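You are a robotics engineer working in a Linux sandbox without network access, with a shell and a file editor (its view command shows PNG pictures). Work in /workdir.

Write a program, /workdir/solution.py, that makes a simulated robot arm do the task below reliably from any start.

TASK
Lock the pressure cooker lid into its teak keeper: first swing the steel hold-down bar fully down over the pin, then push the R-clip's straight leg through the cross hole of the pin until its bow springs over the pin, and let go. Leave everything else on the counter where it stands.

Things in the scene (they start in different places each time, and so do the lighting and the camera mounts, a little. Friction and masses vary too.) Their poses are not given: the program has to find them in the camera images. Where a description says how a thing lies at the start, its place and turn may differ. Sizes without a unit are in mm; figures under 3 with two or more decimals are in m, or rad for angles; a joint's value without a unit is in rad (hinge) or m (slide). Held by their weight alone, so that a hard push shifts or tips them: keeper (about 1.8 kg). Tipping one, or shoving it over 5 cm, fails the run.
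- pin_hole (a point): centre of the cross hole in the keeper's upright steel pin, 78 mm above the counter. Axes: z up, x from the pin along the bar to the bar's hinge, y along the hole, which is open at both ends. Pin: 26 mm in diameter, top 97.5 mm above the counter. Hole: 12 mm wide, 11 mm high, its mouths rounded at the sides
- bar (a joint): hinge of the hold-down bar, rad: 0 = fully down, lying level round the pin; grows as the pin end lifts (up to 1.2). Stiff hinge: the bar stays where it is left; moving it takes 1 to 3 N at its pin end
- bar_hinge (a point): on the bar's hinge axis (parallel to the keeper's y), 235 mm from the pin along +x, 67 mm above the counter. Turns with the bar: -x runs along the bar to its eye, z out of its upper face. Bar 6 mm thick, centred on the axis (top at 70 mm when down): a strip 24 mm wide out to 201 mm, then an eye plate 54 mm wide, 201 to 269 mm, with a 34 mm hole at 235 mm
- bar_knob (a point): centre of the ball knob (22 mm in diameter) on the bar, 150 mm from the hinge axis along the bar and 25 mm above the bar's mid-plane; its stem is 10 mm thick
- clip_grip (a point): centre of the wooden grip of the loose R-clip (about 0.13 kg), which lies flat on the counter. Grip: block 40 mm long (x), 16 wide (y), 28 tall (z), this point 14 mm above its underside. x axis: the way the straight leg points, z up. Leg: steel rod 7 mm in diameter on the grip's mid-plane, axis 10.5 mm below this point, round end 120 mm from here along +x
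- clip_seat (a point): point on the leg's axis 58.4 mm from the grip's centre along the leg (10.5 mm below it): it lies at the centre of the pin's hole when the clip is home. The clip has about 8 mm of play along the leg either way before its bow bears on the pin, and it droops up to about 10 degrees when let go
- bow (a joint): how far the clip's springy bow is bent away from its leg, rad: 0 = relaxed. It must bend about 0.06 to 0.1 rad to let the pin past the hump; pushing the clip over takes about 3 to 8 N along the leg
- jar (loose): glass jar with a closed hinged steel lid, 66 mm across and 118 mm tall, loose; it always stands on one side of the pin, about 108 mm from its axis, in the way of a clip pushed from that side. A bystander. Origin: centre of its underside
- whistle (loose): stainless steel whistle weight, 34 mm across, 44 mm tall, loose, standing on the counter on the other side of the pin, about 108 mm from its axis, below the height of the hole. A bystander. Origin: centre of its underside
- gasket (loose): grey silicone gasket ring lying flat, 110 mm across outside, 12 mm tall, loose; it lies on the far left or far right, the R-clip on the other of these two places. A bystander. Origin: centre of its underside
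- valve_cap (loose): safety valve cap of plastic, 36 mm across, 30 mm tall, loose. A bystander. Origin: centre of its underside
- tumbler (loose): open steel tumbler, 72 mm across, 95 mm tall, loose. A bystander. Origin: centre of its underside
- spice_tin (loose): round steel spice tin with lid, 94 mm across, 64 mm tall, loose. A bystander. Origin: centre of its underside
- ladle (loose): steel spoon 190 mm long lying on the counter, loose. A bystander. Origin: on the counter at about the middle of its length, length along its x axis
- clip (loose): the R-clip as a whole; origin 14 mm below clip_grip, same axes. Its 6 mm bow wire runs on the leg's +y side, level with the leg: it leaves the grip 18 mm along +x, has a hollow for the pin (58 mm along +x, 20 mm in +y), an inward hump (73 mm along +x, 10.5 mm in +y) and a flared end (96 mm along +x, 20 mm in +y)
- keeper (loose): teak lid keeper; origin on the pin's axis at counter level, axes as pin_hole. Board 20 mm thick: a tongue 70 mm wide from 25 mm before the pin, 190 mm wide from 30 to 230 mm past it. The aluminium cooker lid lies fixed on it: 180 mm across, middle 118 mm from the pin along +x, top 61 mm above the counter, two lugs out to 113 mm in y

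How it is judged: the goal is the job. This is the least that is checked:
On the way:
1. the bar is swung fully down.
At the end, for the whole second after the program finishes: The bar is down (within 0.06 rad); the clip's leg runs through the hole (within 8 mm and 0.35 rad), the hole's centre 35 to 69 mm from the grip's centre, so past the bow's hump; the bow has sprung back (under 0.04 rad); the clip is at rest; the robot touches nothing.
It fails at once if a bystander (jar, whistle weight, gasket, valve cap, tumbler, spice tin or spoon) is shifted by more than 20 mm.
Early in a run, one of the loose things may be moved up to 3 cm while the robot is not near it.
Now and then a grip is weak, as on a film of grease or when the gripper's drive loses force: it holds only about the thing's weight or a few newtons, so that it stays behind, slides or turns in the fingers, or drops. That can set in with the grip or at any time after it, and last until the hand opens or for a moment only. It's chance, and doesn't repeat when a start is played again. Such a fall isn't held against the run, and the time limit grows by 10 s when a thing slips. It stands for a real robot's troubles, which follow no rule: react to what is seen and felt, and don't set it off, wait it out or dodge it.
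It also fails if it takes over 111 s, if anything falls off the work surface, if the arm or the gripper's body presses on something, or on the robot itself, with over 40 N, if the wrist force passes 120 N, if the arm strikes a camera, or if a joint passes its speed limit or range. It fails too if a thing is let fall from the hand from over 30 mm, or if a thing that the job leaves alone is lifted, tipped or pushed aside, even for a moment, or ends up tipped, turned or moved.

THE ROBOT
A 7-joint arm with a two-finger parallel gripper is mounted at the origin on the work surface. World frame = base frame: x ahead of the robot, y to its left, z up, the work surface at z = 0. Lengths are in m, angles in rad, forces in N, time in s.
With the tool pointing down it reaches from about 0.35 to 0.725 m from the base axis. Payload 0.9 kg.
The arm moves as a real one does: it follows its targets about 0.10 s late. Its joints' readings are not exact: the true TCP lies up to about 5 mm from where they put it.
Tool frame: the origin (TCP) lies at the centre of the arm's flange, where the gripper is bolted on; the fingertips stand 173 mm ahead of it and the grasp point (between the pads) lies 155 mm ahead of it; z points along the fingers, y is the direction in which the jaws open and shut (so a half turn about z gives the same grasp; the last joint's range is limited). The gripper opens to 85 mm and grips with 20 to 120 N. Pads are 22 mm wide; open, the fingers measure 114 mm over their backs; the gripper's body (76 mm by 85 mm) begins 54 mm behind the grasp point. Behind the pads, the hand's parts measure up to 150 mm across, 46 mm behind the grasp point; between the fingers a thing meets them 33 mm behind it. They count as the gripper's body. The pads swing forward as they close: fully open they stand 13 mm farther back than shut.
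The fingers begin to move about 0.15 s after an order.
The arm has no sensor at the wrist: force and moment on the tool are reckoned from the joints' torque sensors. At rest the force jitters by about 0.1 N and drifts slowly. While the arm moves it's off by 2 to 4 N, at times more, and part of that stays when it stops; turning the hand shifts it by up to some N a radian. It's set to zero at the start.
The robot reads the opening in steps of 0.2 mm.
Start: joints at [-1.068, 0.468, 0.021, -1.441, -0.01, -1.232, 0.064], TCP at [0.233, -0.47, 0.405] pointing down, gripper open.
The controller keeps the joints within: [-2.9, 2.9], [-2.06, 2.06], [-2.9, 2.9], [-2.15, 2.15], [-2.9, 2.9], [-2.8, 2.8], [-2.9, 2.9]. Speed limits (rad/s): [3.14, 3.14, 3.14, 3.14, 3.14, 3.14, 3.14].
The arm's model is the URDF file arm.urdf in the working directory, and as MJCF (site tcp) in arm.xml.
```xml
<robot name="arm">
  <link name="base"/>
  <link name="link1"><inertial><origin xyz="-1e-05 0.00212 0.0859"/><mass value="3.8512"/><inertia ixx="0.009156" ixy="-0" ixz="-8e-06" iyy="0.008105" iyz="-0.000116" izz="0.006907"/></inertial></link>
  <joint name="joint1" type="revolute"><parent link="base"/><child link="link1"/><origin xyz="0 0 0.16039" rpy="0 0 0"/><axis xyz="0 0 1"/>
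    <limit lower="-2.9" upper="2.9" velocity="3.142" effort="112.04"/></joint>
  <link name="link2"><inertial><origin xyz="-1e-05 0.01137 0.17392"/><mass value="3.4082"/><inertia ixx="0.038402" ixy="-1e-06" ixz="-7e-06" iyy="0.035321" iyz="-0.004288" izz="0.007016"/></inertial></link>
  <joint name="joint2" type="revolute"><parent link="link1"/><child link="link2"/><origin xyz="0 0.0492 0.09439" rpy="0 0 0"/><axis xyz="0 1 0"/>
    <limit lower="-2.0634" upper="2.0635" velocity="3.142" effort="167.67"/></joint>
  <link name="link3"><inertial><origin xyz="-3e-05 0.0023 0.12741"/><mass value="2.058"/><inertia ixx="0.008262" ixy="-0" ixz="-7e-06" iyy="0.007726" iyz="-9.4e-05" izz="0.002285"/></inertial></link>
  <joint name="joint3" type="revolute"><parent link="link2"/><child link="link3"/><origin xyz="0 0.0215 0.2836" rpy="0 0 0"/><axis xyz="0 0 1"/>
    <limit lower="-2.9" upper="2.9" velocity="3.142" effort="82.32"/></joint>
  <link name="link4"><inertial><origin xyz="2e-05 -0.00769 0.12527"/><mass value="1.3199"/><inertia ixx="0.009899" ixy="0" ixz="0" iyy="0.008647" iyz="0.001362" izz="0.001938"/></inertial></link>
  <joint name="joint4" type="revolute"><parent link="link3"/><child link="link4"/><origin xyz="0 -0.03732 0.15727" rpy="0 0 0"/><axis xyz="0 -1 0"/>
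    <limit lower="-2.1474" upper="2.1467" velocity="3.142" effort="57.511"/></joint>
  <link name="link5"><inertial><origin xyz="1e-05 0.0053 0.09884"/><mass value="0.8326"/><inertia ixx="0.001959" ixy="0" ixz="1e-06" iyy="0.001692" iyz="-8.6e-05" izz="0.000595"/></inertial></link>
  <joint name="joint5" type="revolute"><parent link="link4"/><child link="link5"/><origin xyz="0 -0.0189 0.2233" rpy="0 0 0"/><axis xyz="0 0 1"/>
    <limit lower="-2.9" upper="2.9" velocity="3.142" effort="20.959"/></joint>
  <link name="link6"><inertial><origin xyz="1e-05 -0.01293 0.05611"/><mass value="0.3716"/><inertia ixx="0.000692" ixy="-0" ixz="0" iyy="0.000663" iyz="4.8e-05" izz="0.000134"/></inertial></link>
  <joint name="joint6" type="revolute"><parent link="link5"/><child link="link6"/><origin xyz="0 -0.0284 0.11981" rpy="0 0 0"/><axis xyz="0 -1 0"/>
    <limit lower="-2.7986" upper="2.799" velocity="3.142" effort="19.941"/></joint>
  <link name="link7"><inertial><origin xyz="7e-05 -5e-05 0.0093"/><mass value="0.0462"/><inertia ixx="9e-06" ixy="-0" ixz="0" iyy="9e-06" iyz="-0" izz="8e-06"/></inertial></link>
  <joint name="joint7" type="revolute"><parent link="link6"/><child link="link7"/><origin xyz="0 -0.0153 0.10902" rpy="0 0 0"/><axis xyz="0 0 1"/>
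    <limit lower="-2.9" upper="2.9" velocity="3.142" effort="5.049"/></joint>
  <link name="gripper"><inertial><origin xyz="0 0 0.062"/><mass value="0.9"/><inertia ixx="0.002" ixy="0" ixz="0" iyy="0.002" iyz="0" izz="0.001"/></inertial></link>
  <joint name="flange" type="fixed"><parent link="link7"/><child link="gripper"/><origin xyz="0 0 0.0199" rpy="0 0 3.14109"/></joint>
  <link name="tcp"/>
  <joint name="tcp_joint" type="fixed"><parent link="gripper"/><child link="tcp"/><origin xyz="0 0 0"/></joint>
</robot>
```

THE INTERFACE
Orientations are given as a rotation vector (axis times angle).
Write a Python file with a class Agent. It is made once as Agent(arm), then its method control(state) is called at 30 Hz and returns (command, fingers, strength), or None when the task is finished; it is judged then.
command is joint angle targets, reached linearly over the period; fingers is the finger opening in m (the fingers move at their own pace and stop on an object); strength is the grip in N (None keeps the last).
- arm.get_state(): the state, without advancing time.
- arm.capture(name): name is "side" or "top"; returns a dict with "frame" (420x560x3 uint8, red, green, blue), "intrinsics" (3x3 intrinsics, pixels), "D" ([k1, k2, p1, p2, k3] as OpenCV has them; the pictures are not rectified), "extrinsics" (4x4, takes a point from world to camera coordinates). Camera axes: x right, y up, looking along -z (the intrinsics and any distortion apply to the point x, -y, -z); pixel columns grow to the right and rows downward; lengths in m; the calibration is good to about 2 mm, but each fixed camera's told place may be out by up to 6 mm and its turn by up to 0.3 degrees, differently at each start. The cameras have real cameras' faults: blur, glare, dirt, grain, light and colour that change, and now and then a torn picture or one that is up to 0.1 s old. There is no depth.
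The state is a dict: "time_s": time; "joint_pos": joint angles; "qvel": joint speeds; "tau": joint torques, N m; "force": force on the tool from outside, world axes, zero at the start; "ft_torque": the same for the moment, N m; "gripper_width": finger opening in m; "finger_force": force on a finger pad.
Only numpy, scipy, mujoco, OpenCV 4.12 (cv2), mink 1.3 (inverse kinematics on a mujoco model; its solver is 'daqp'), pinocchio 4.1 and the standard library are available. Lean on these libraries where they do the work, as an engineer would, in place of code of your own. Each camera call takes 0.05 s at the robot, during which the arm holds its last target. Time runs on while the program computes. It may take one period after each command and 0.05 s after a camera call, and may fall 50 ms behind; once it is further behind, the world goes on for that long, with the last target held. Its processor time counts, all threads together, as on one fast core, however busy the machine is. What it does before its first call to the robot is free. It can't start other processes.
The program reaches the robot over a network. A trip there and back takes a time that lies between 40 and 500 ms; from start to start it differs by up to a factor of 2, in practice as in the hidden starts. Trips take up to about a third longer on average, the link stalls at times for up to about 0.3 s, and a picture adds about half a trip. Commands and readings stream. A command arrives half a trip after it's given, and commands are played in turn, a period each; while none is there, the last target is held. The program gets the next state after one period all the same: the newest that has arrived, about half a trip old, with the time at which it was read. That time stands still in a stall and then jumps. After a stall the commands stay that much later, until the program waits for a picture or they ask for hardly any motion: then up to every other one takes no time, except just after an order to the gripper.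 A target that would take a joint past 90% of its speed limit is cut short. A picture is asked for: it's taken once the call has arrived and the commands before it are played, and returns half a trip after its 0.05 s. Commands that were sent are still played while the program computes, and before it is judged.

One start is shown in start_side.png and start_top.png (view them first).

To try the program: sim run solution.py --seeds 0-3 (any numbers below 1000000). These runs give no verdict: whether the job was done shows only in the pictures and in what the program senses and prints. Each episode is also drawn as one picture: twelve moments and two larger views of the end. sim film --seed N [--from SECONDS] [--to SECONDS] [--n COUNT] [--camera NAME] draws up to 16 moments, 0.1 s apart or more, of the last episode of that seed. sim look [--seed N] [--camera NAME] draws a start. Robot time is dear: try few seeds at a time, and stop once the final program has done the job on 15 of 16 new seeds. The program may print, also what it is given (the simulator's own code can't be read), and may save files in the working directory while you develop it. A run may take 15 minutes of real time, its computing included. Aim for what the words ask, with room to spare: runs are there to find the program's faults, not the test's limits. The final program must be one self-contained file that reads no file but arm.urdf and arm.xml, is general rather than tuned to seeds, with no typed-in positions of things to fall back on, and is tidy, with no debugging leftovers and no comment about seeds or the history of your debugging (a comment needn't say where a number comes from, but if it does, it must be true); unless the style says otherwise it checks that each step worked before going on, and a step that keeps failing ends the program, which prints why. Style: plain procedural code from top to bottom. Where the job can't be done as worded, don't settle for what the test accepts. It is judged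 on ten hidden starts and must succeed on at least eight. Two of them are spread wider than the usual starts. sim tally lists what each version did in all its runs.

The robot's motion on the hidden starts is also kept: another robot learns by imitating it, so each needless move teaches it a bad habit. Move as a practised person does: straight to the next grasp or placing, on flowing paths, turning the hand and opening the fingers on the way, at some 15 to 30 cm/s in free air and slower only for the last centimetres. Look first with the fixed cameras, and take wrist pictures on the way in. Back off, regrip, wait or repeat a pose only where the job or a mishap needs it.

```bash
cd /workdir; ls -la; cat arm.xml; sim --help; nproc
```

View /workdir/start_side.png

View /workdir/start_top.png

```text
total 604
drwxr-xr-x  3 agent agent   4096 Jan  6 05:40 .
drwxr-xr-x 23 root  root    4096 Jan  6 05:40 ..
-rw-r--r--  1 agent agent   3449 Jan  1  1970 arm.urdf
-rw-r--r--  1 agent agent   2383 Jan  1  1970 arm.xml
drwxr-xr-x  2 agent agent   4096 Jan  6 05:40 pics
-rw-r--r--  1 agent agent 259885 Jan  1  1970 start_side.png
-rw-r--r--  1 agent agent 335700 Jan  1  1970 start_top.png
<mujoco model="arm">
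  <compiler angle="radian" eulerseq="XYZ"/>
  <worldbody>
    <body name="link1" pos="0 0 0.16039" euler="0 0 0">
      <joint name="joint1" axis="0 0 1" range="-2.9 2.9" armature="2.5"/>
      <inertial pos="-1e-05 0.00212 0.0859" mass="3.8512" fullinertia="0.009156 0.008105 0.006907 -0 -8e-06 -0.000116"/>
      <body name="link2" pos="0 0.0492 0.09439" euler="0 0 0">
        <joint name="joint2" axis="0 1 0" range="-2.0634 2.0635" armature="4.19"/>
        <inertial pos="-1e-05 0.01137 0.17392" mass="3.4082" fullinertia="0.038402 0.035321 0.007016 -1e-06 -7e-06 -0.004288"/>
        <body name="link3" pos="0 0.0215 0.2836" euler="0 0 0">
          <joint name="joint3" axis="0 0 1" range="-2.9 2.9" armature="1.5"/>
          <inertial pos="-3e-05 0.0023 0.12741" mass="2.058" fullinertia="0.008262 0.007726 0.002285 -0 -7e-06 -9.4e-05"/>
          <body name="link4" pos="0 -0.03732 0.15727" euler="0 0 0">
            <joint name="joint4" axis="0 -1 0" range="-2.1474 2.1467" armature="0.87"/>
            <inertial pos="2e-05 -0.00769 0.12527" mass="1.3199" fullinertia="0.009899 0.008647 0.001938 0 0 0.001362"/>
            <body name="link5" pos="0 -0.0189 0.2233" euler="0 0 0">
              <joint name="joint5" axis="0 0 1" range="-2.9 2.9" armature="0.167"/>
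              <inertial pos="1e-05 0.0053 0.09884" mass="0.8326" fullinertia="0.001959 0.001692 0.000595 0 1e-06 -8.6e-05"/>
              <body name="link6" pos="0 -0.0284 0.11981" euler="0 0 0">
                <joint name="joint6" axis="0 -1 0" range="-2.7986 2.799" armature="0.165"/>
                <inertial pos="1e-05 -0.01293 0.05611" mass="0.3716" fullinertia="0.000692 0.000663 0.000134 -0 0 4.8e-05"/>
                <body name="link7" pos="0 -0.0153 0.10902" euler="0 0 0">
                  <joint name="joint7" axis="0 0 1" range="-2.9 2.9" armature="0.00859"/>
                  <inertial pos="7e-05 -5e-05 0.0093" mass="0.0462" fullinertia="9e-06 9e-06 8e-06 -0 0 -0"/>
                  <body name="gripper" pos="0 0 0.0199" euler="0 0 3.14109">
                    <inertial pos="0 0 0.062" mass="0.9" diaginertia="0.002 0.002 0.001"/>
                    <site name="tcp" pos="0 0 0"/>
                  </body>
                </body>
              </body>
            </body>
          </body>
        </body>
      </body>
    </body>
  </worldbody>
</mujoco>usage: sim [-h] {run,look,film,tally} ...

positional arguments:
  {run,look,film,tally}

options:
  -h, --help            show this help message and exit
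4
```

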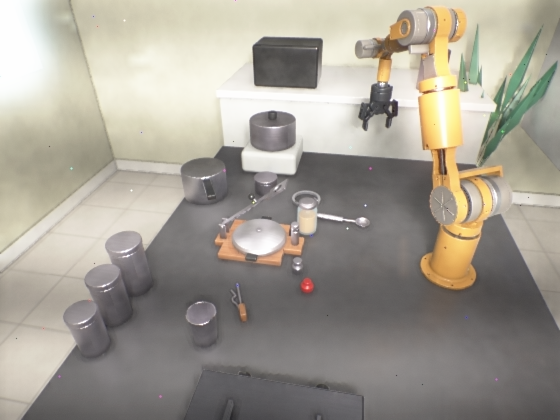

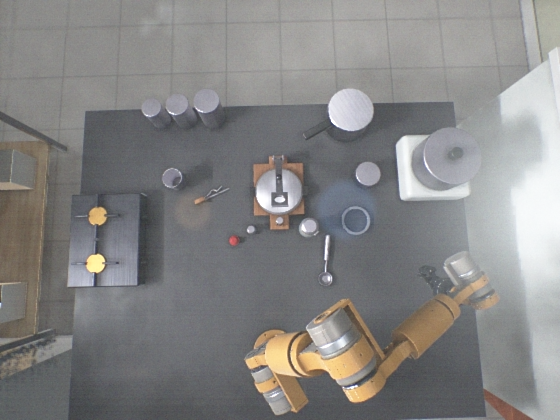

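```bash
cd /workdir; for c in run look film tally; do sim $c --help; done; ls pics; python -c "
import cv2
for n,b in (('side',(190,160,380,340)),('top',(160,130,390,300))):
    i=cv2.imread(f'start_{n}.png')[b[1]:b[3],b[0]:b[2]]
    cv2.imwrite(f'/tmp/z_{n}.png',cv2.resize(i,None,fx=5,fy=5,interpolation=cv2.INTER_CUBIC))
"; which python; python -V; pip list 2>/dev/null
```

View /tmp/z_side.png

View /tmp/z_top.png

```text
usage: sim run [-h] [--seeds SEEDS] [--film] program

positional arguments:
  program

options:
  -h, --help     show this help message and exit
  --seeds SEEDS
  --film
usage: sim look [-h] [--seed SEED] [--camera CAMERA]

options:
  -h, --help       show this help message and exit
  --seed SEED
  --camera CAMERA
usage: sim film [-h] [--seed SEED] [--from START] [--to STOP] [--n N]
                [--camera CAMERA]

options:
  -h, --help       show this help message and exit
  --seed SEED
  --from START
  --to STOP
  --n N
  --camera CAMERA
usage: sim tally [-h] [program]

positional arguments:
  program

options:
  -h, --help  show this help message and exit
/bin/python
Python 3.13.15
```

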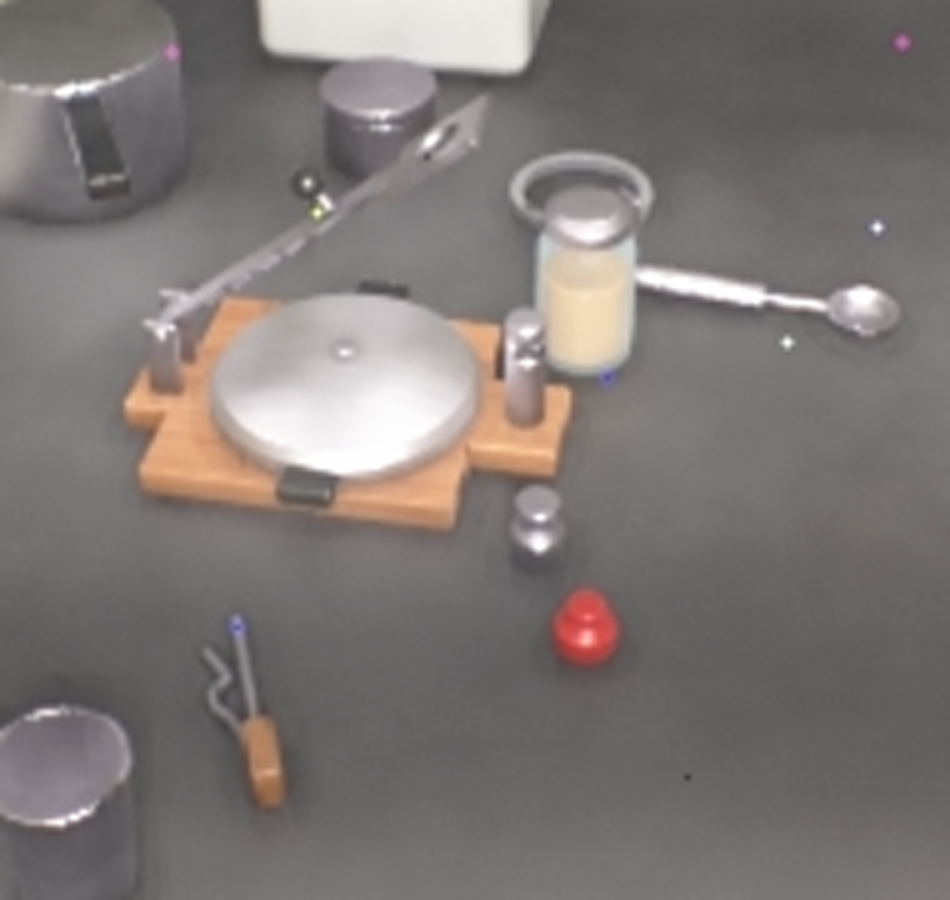

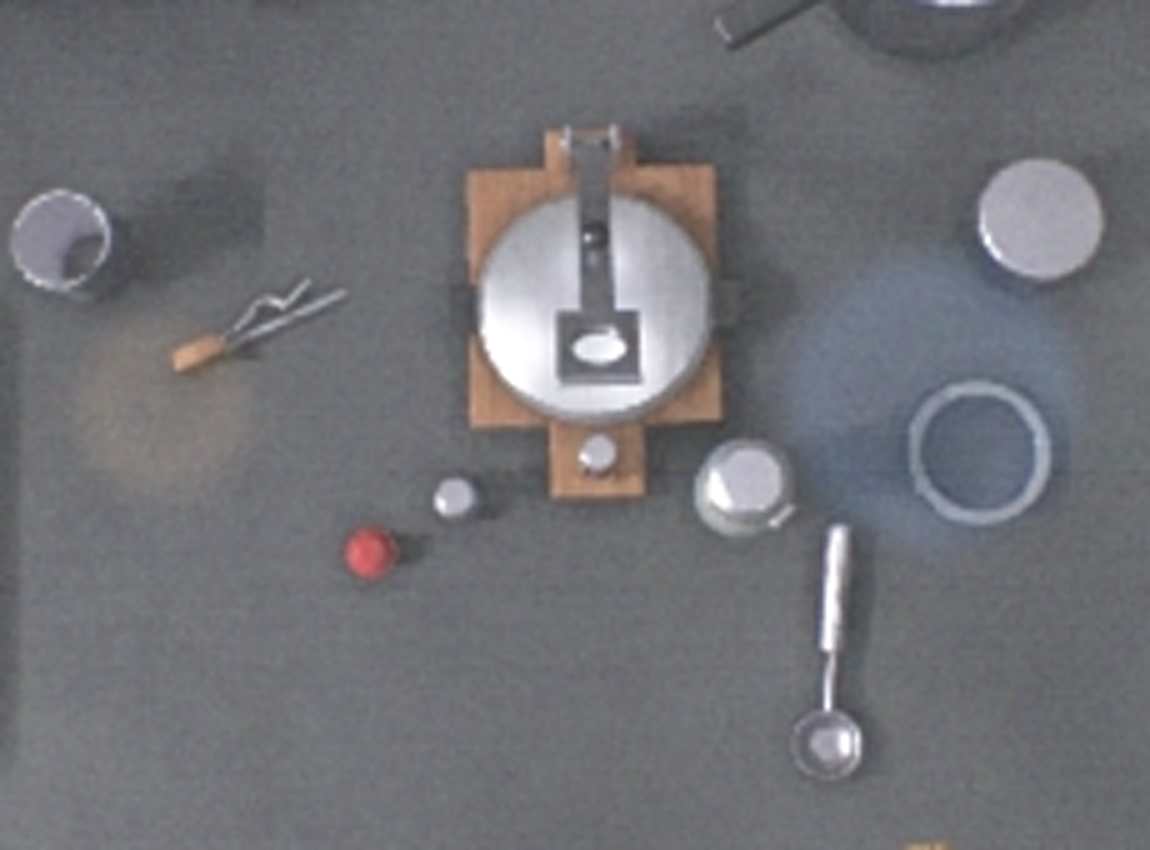

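```bash
cd /workdir; mkdir -p dev data; cat > dev/grab.py <<'E'
import numpy as np, pickle, time, os
class Agent:
    def __init__(s, arm):
        s.arm=arm; s.n=0
    def control(s, st):
        out={'st':st,'top':[],'side':[]}
        for i in range(3):
            for c in ('top','side'):
                out[c].append(s.arm.capture(c))
                print(c, s.arm.get_state()['time_s'])
        k=len(os.listdir('/workdir/data'))
        pickle.dump(out,open(f'/workdir/data/g{k}_{int(time.time()*1000)%100000}.pkl','wb'))
        print(st); 
        for c in ('top','side'): print({k:v for k,v in out[c][0].items() if k!='frame'})
        return None
E
time sim run dev/grab.py --seeds 0-1; ls data pics; sim look --seed 2
```

```text
seed 0: ran (4.21 s)
  peaks (forces smoothed over 0.04 s; joint_speed as a share of its limit): {'wrist_N': 0.06, 'joint_speed': 0.0}
  printed:
    top 0.325
    side 0.775
    top 1.275
    side 1.7833
    top 2.2667
    side 2.7417
    {'time_s': 0.0, 'joint_pos': array([-1.06760089,  0.46903786,  0.02055833, -1.44211837, -0.00968842,
           -1.23200354,  0.06440204]), 'qvel': array([-8.49991782e-04, -4.27356958e-04, -5.12765659e-04,  4.11029004e-05,
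            4.19386969e-04,  1.48370958e-03,  6.24240929e-04]), 'tau': array([-2.00658339e-02, -2.73852809e+01, -9.15507939e-01,  8.25702696e+00,
           -4.82292613e-01,  3.62188047e-03,  1.89280237e-02]), 'force': array([0., 0., 0.]), 'ft_torque': array([-0.0028984 , -0.00187479, -0.00435966]), 'finger_force': 0.0, 'gripper_width': 0.08537399999999999}
    {'intrinsics': array([[343.5075 ,   0.     , 278.00375],
           [  0.     , 343.02625, 209.66625],
           [  0.     ,   0.     ,   1.     ]]), 'D': array([-0.05533,  0.06123, -0.00026,  0.00124, -0.02078]), 'extrinsics': array([[-0.00731544, -0.99997164,  0.00179041, -0.034944  ],
           [ 0.98798033, -0.00695123,  0.1544233 , -0.51757619],
           [-0.15440647,  0.00289856,  0.98800316, -1.20962679],
           [ 0.        ,  0.        ,  0.        ,  1.        ]])}
    {'intrinsics': array([[381.2375 ,   0.     , 283.7525 ],
           [  0.     , 380.765  , 210.59375],
           [  0.     ,   0.     ,   1.     ]]), 'D': array([-0.05472,  0.05893, -0.00073,  0.0007 , -0.01938]), 'extrinsics': array([[-0.98221417, -0.18703052,  0.01658053,  0.48513332],
           [ 0.1189413 , -0.55143611,  0.82569436, -0.1919471 ],
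           [-0.14528694,  0.81298081,  0.56387401, -1.11913492],
           [ 0.        ,  0.        ,  0.        ,  1.        ]])}
seed 1: ran (4.82 s)
  peaks (forces smoothed over 0.04 s; joint_speed as a share of its limit): {'wrist_N': 0.06, 'joint_speed': 0.0}
  printed:
    top 0.3833
    side 0.9167
    top 1.5417
    side 2.1167
    top 2.7917
    side 3.3417
    {'time_s': 0.0, 'joint_pos': array([-1.06759953,  0.4690391 ,  0.02055644, -1.44211972, -0.00968804,
           -1.23199994,  0.06439935]), 'qvel': array([-7.19769722e-04, -9.66395515e-05,  1.18623403e-03,  8.11490220e-04,
            5.31170462e-04,  8.07755424e-04,  8.79369681e-04]), 'tau': array([-1.73051986e-02, -2.73647392e+01, -9.05632772e-01,  8.28147961e+00,
           -4.63994285e-01,  1.15113508e-02,  1.86063952e-02]), 'force': array([0., 0., 0.]), 'ft_torque': array([ 0.00430216, -0.00984313,  0.00291219]), 'finger_force': 0.0, 'gripper_width': 0.08537399999999999}
    {'intrinsics': array([[343.5075 ,   0.     , 278.00375],
           [  0.     , 343.02625, 209.66625],
           [  0.     ,   0.     ,   1.     ]]), 'D': array([-0.05533,  0.06123, -0.00026,  0.00124, -0.02078]), 'extrinsics': array([[-2.02669484e-02, -9.99790357e-01, -2.91430204e-03,
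            -1.47959645e-02],
           [ 9.86583653e-01, -2.04713552e-02,  1.61967958e-01,
            -5.12375704e-01],
           [-1.61993663e-01,  4.07393499e-04,  9.86791714e-01,
            -1.23011763e+00],
           [ 0.00000000e+00,  0.00000000e+00,  0.00000000e+00,
             1.00000000e+00]])}
    {'intrinsics': array([[381.2375 ,   0.     , 283.7525 ],
           [  0.     , 380.765  , 210.59375],
           [  0.     ,   0.     ,   1.     ]]), 'D': array([-0.05472,  0.05893, -0.00073,  0.0007 , -0.01938]), 'extrinsics': array([[-0.9870059 , -0.15964686, -0.01822719,  0.49129093],
           [ 0.07623346, -0.56509967,  0.82149305, -0.16643622],
           [-0.14144897,  0.80942896,  0.56992714, -1.14279477],
           [ 0.        ,  0.        ,  0.        ,  1.        ]])}
2 run
data:
g0_52206.pkl
g1_52923.pkl

pics:
picture: /workdir/pics/look_1.png

real	0m6.461s
user	0m0.019s
sys	0m0.015s
```

View /workdir/pics/look_1.png

```bash
cd /workdir; sed -i 's/range(3)/range(2)/; /print/d; /for c in (.top.,.side.): /d' dev/grab.py; cat dev/grab.py; sim run dev/grab.py --seeds 2-17 | grep -c ran; ls -tr data
```

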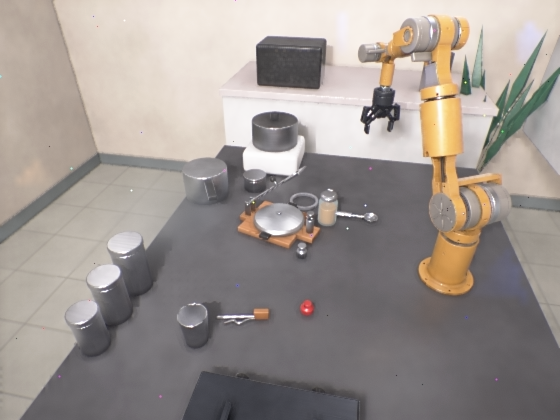

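```text
import numpy as np, pickle, time, os
class Agent:
    def __init__(s, arm):
        s.arm=arm; s.n=0
    def control(s, st):
        out={'st':st,'top':[],'side':[]}
        for i in range(2):
            for c in ('top','side'):
                out[c].append(s.arm.capture(c))
        k=len(os.listdir('/workdir/data'))
        pickle.dump(out,open(f'/workdir/data/g{k}_{int(time.time()*1000)%100000}.pkl','wb'))
        return None
16
g0_52206.pkl
g1_52923.pkl
g2_65579.pkl
g3_66402.pkl
g4_66476.pkl
g5_67056.pkl
g6_71000.pkl
g7_71754.pkl
g8_72338.pkl
g9_73076.pkl
g10_76916.pkl
g11_77489.pkl
g12_78305.pkl
g13_78525.pkl
g14_82293.pkl
g15_82787.pkl
g16_83480.pkl
g17_83488.pkl
```

```bash
cd /workdir; cat > dev/mont.py <<'E'
import pickle,glob,cv2,numpy as np
fs=sorted(glob.glob('data/g*.pkl'),key=lambda f:int(f.split('/g')[1].split('_')[0]))
for c,b in (('top',(130,110,430,310)),('side',(150,150,410,360))):
    T=[]
    for k,f in enumerate(fs):
        d=pickle.load(open(f,'rb')); i=d[c][0]['frame'][b[1]:b[3],b[0]:b[2],::-1]
        i=cv2.resize(i,None,fx=1.6,fy=1.6,interpolation=cv2.INTER_CUBIC); cv2.putText(i,str(k),(5,20),0,.7,(0,255,255),2); T.append(i)
    while len(T)%4: T.append(T[0]*0)
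    cv2.imwrite(f'/tmp/m_{c}.png',np.vstack([np.hstack(T[i:i+4]) for i in range(0,len(T),4)]))
E
python dev/mont.py
```

View /tmp/m_top.png

View /tmp/m_side.png

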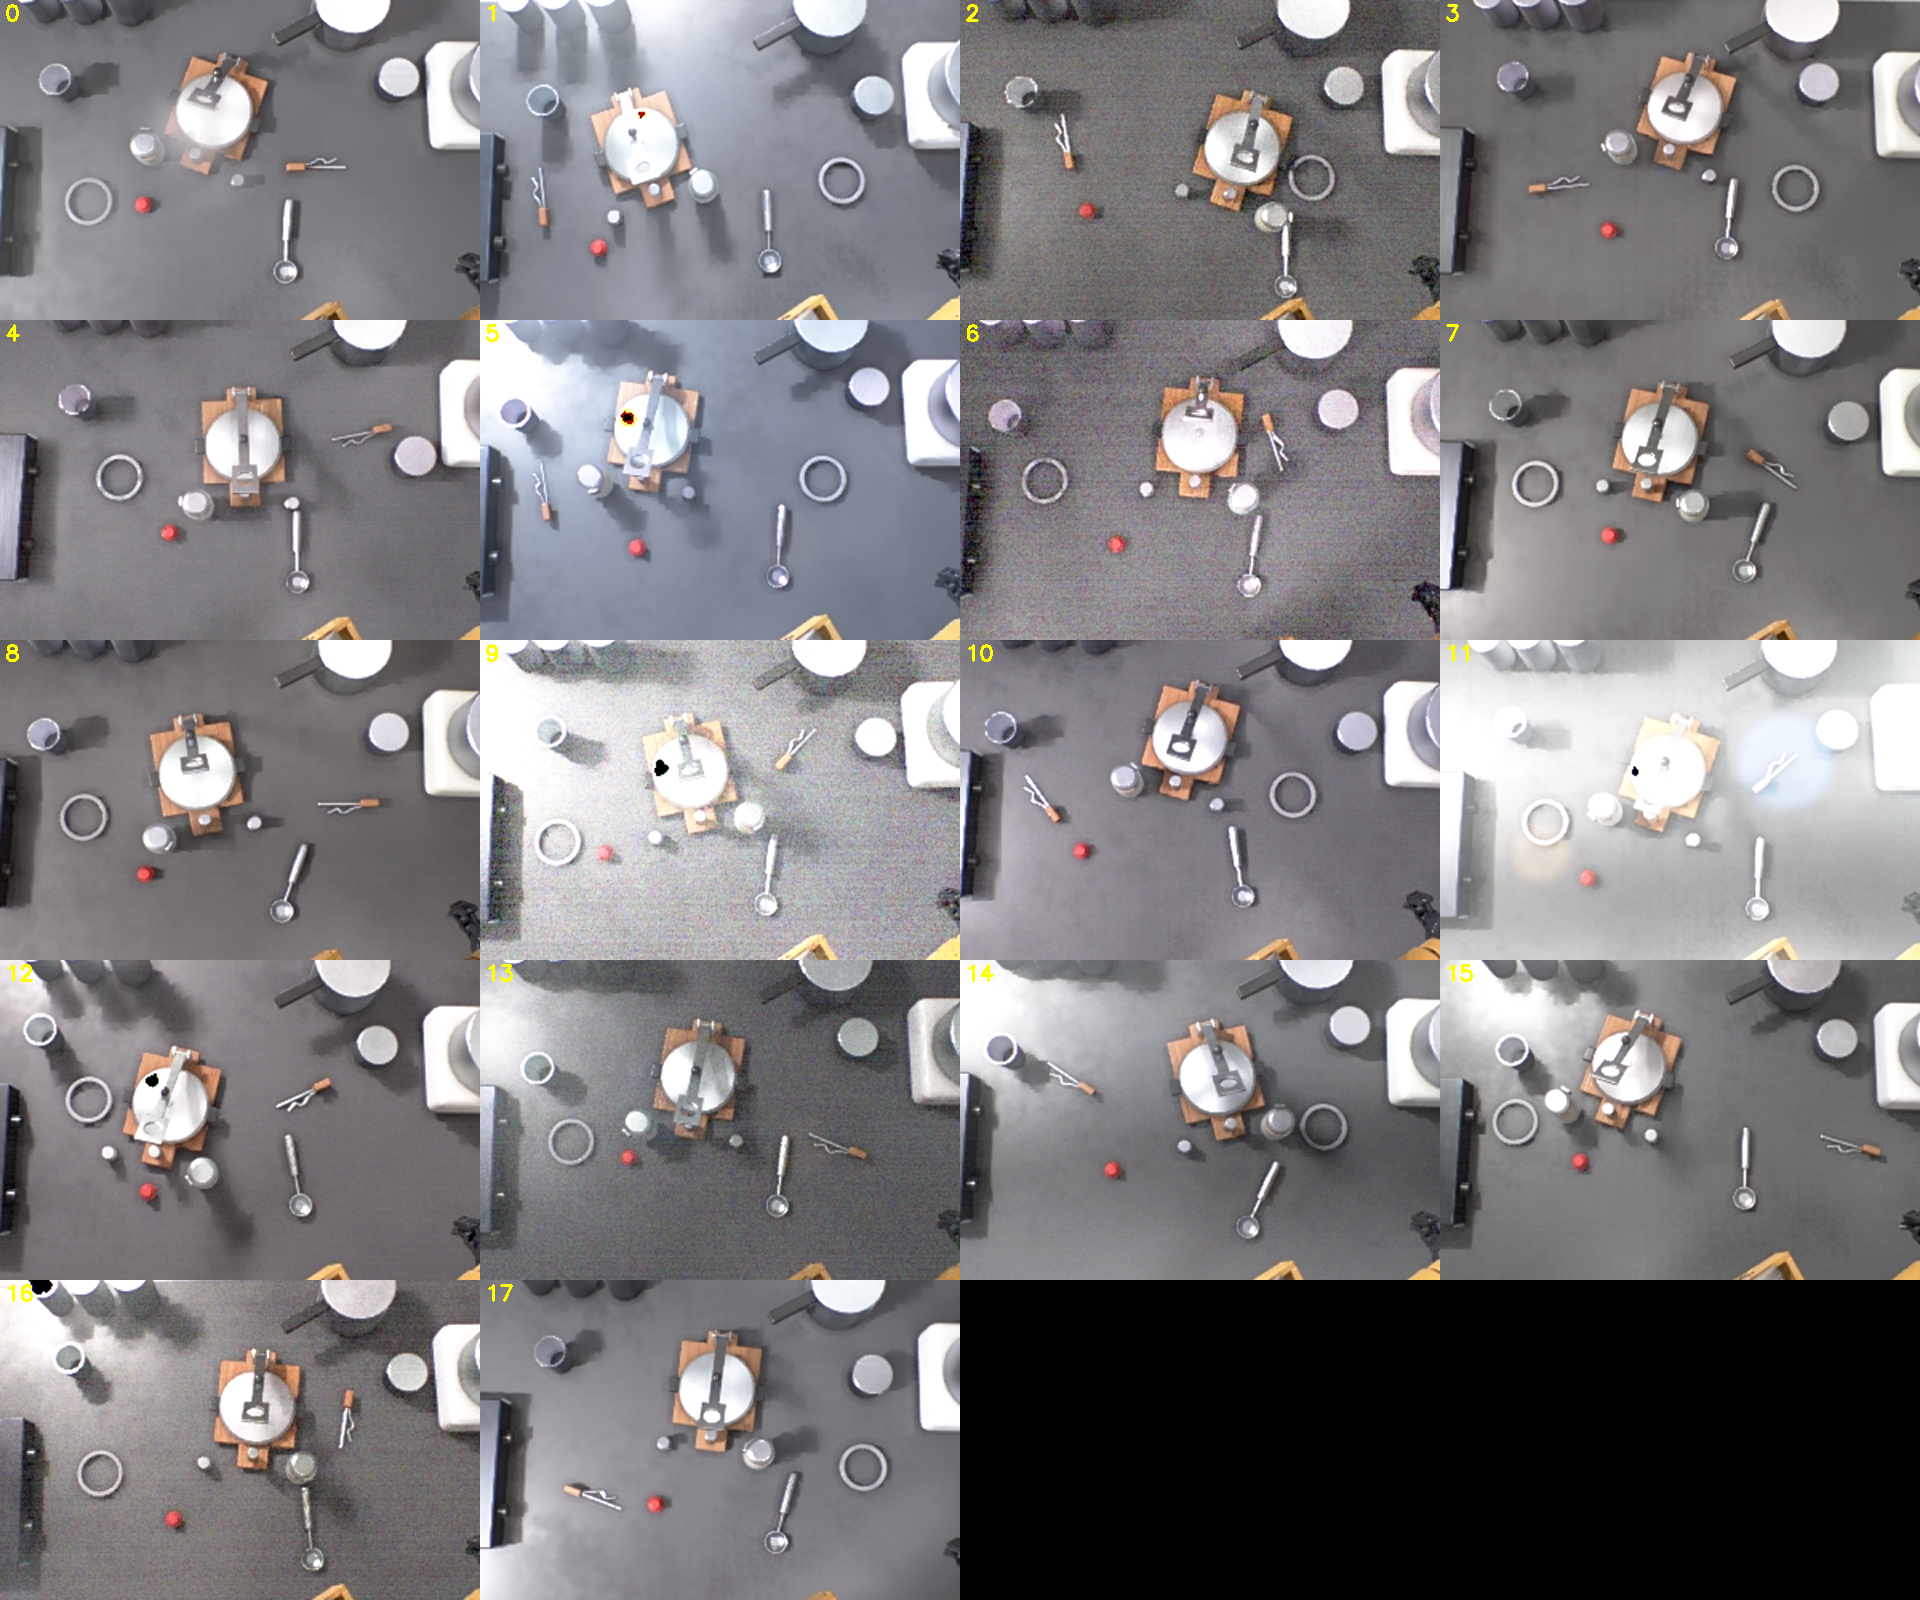

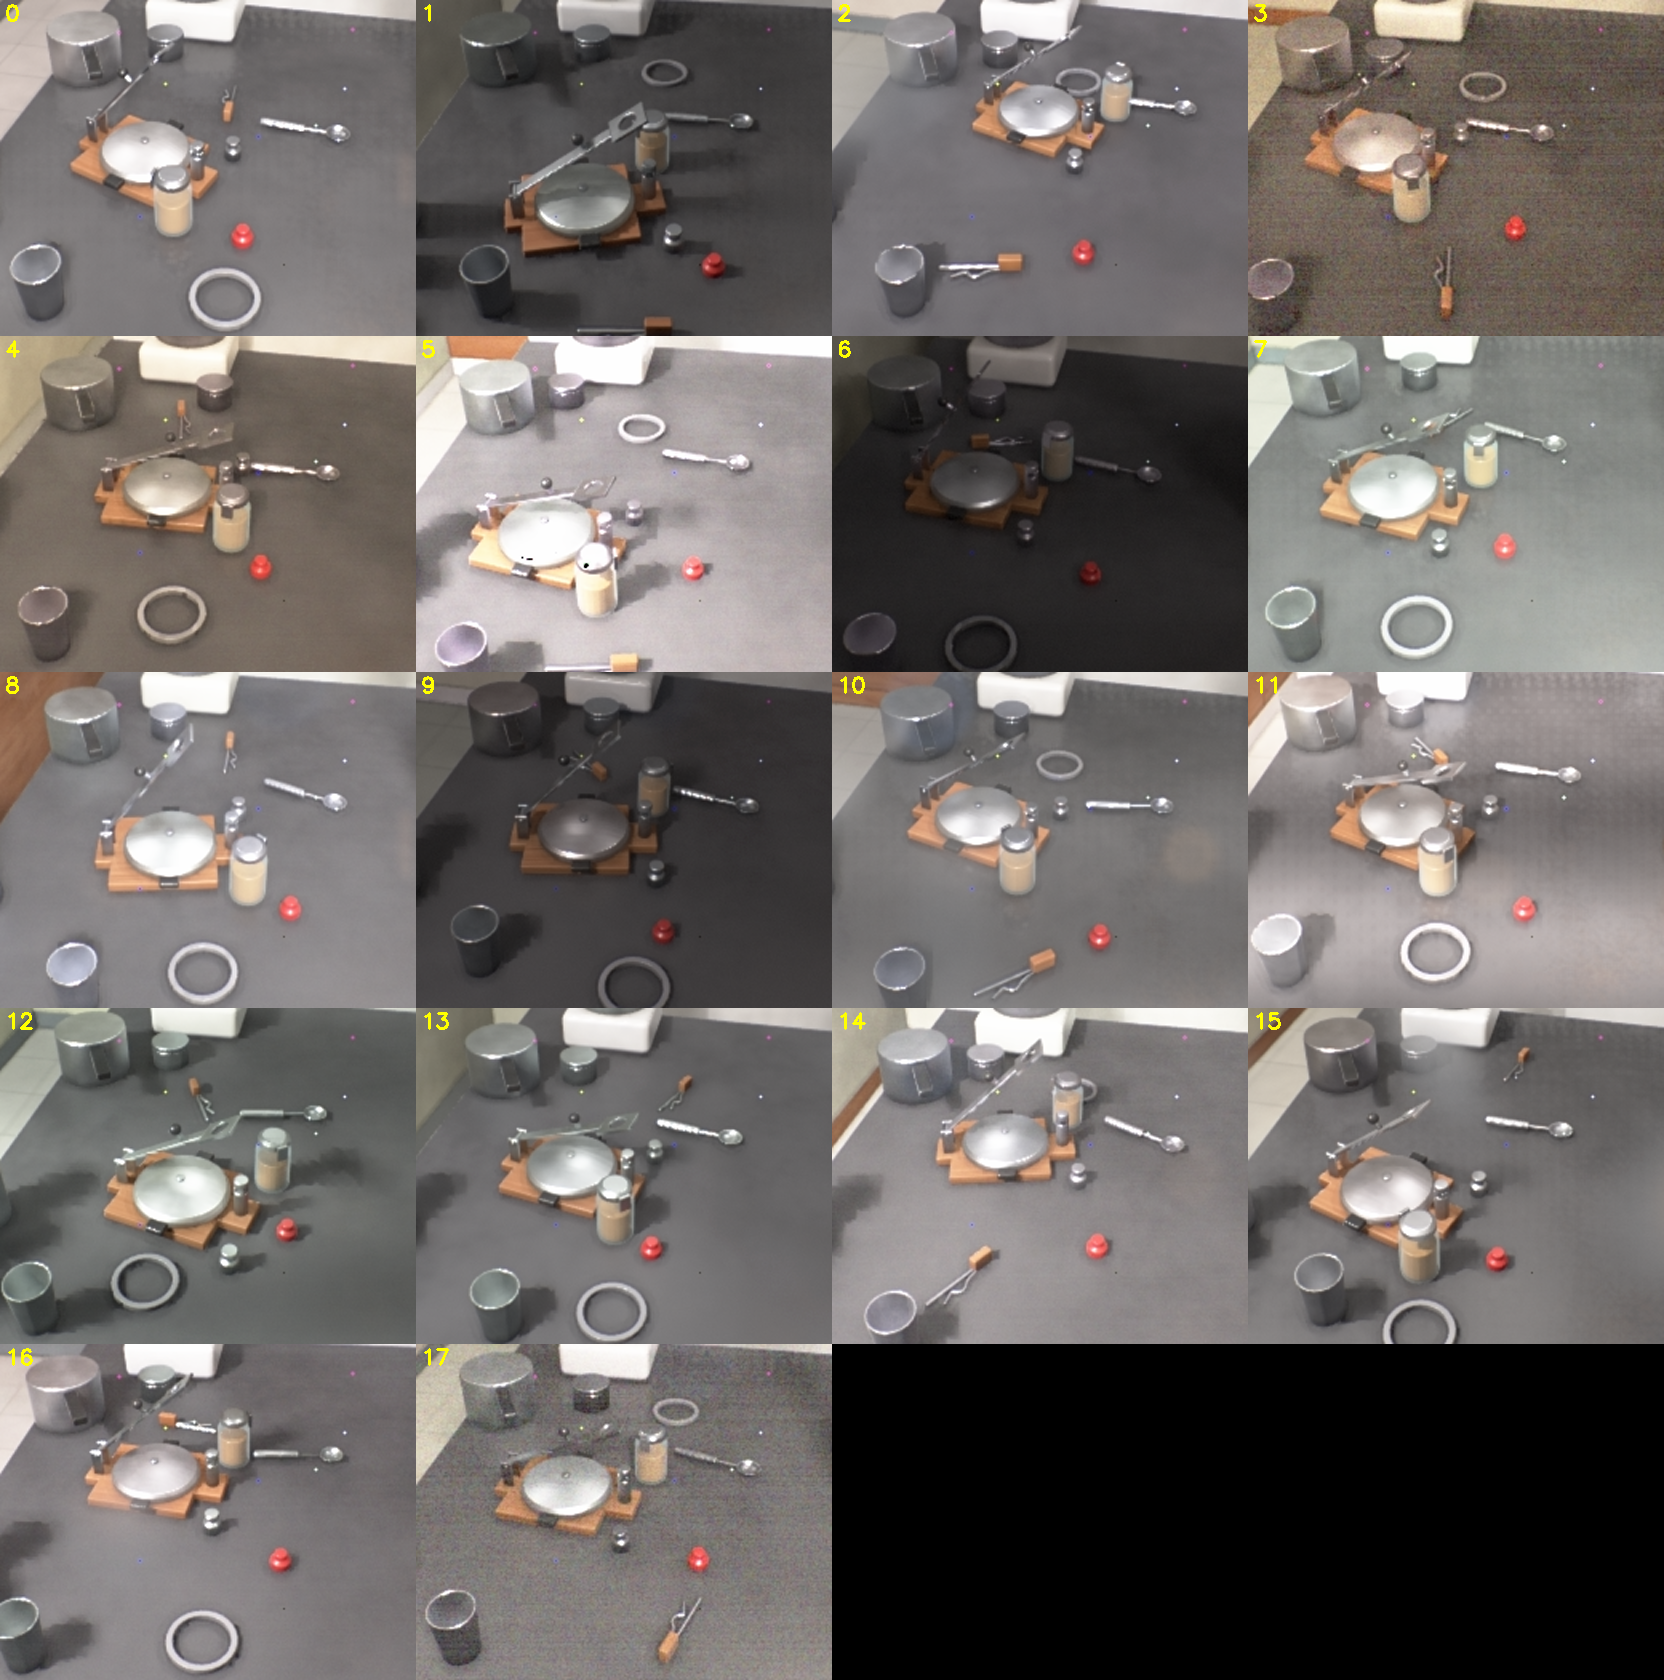

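```bash
cd /workdir; cat > dev/vis0.py <<'E'
import pickle,glob,cv2,numpy as np
fs=sorted(glob.glob('/workdir/data/g*.pkl'),key=lambda f:int(f.split('/g')[1].split('_')[0]))
def project(v,P):
    E=v['extrinsics'];c=P@E[:3,:3].T+E[:3,3]
    x=c[...,0]/-c[...,2];y=c[...,1]/c[...,2]
    k1,k2,p1,p2,k3=v['D'];r=x*x+y*y;g=1+r*(k1+r*(k2+r*k3));K=v['intrinsics']
    return np.stack([K[0,0]*(x*g+2*p1*x*y+p2*(r+2*x*x))+K[0,2],K[1,1]*(y*g+p1*(r+2*y*y)+2*p2*x*y)+K[1,2]],-1)
def wood(fr):
    f=cv2.GaussianBlur(fr.astype(np.float32),(0,0),.7)+12
    l=np.log(f); a=l[...,0]-l[...,1]; b=l[...,1]-l[...,2]
    bg=lambda c: cv2.resize(cv2.medianBlur(np.clip(c[::4,::4]*200+128,0,255).astype(np.uint8),31),c.shape[::-1]).astype(np.float32)/200-.64
    a-=bg(a);b-=bg(b)
    return a,b
if __name__=='__main__':
  for c,bx in (('top',(130,110,430,310)),('side',(150,150,410,370))):
    T=[]
    for k,f in enumerate(fs):
        d=pickle.load(open(f,'rb')); a,b=wood(d[c][1]['frame'])
        w=np.minimum(a+b,3*np.minimum(a,b))
        i=np.clip(w*400,0,255).astype(np.uint8)[bx[1]:bx[3],bx[0]:bx[2]]
        T.append(np.hstack([cv2.cvtColor(i,8),d[c][1]['frame'][bx[1]:bx[3],bx[0]:bx[2],::-1]]))
        if k==0: E=d[c][0]['extrinsics'];print(c,-E[:3,:3].T@E[:3,3])
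    cv2.imwrite(f'/tmp/m_{c}.png',np.vstack([np.hstack(T[i:i+3]) for i in range(0,len(T),3)]))
E
python dev/vis0.py
```

View /tmp/m_top.png

View /tmp/m_side.png

```text
top [ 0.32432526 -0.03503462  1.27510347]
side [0.33673957 0.89472339 0.78149697]
```

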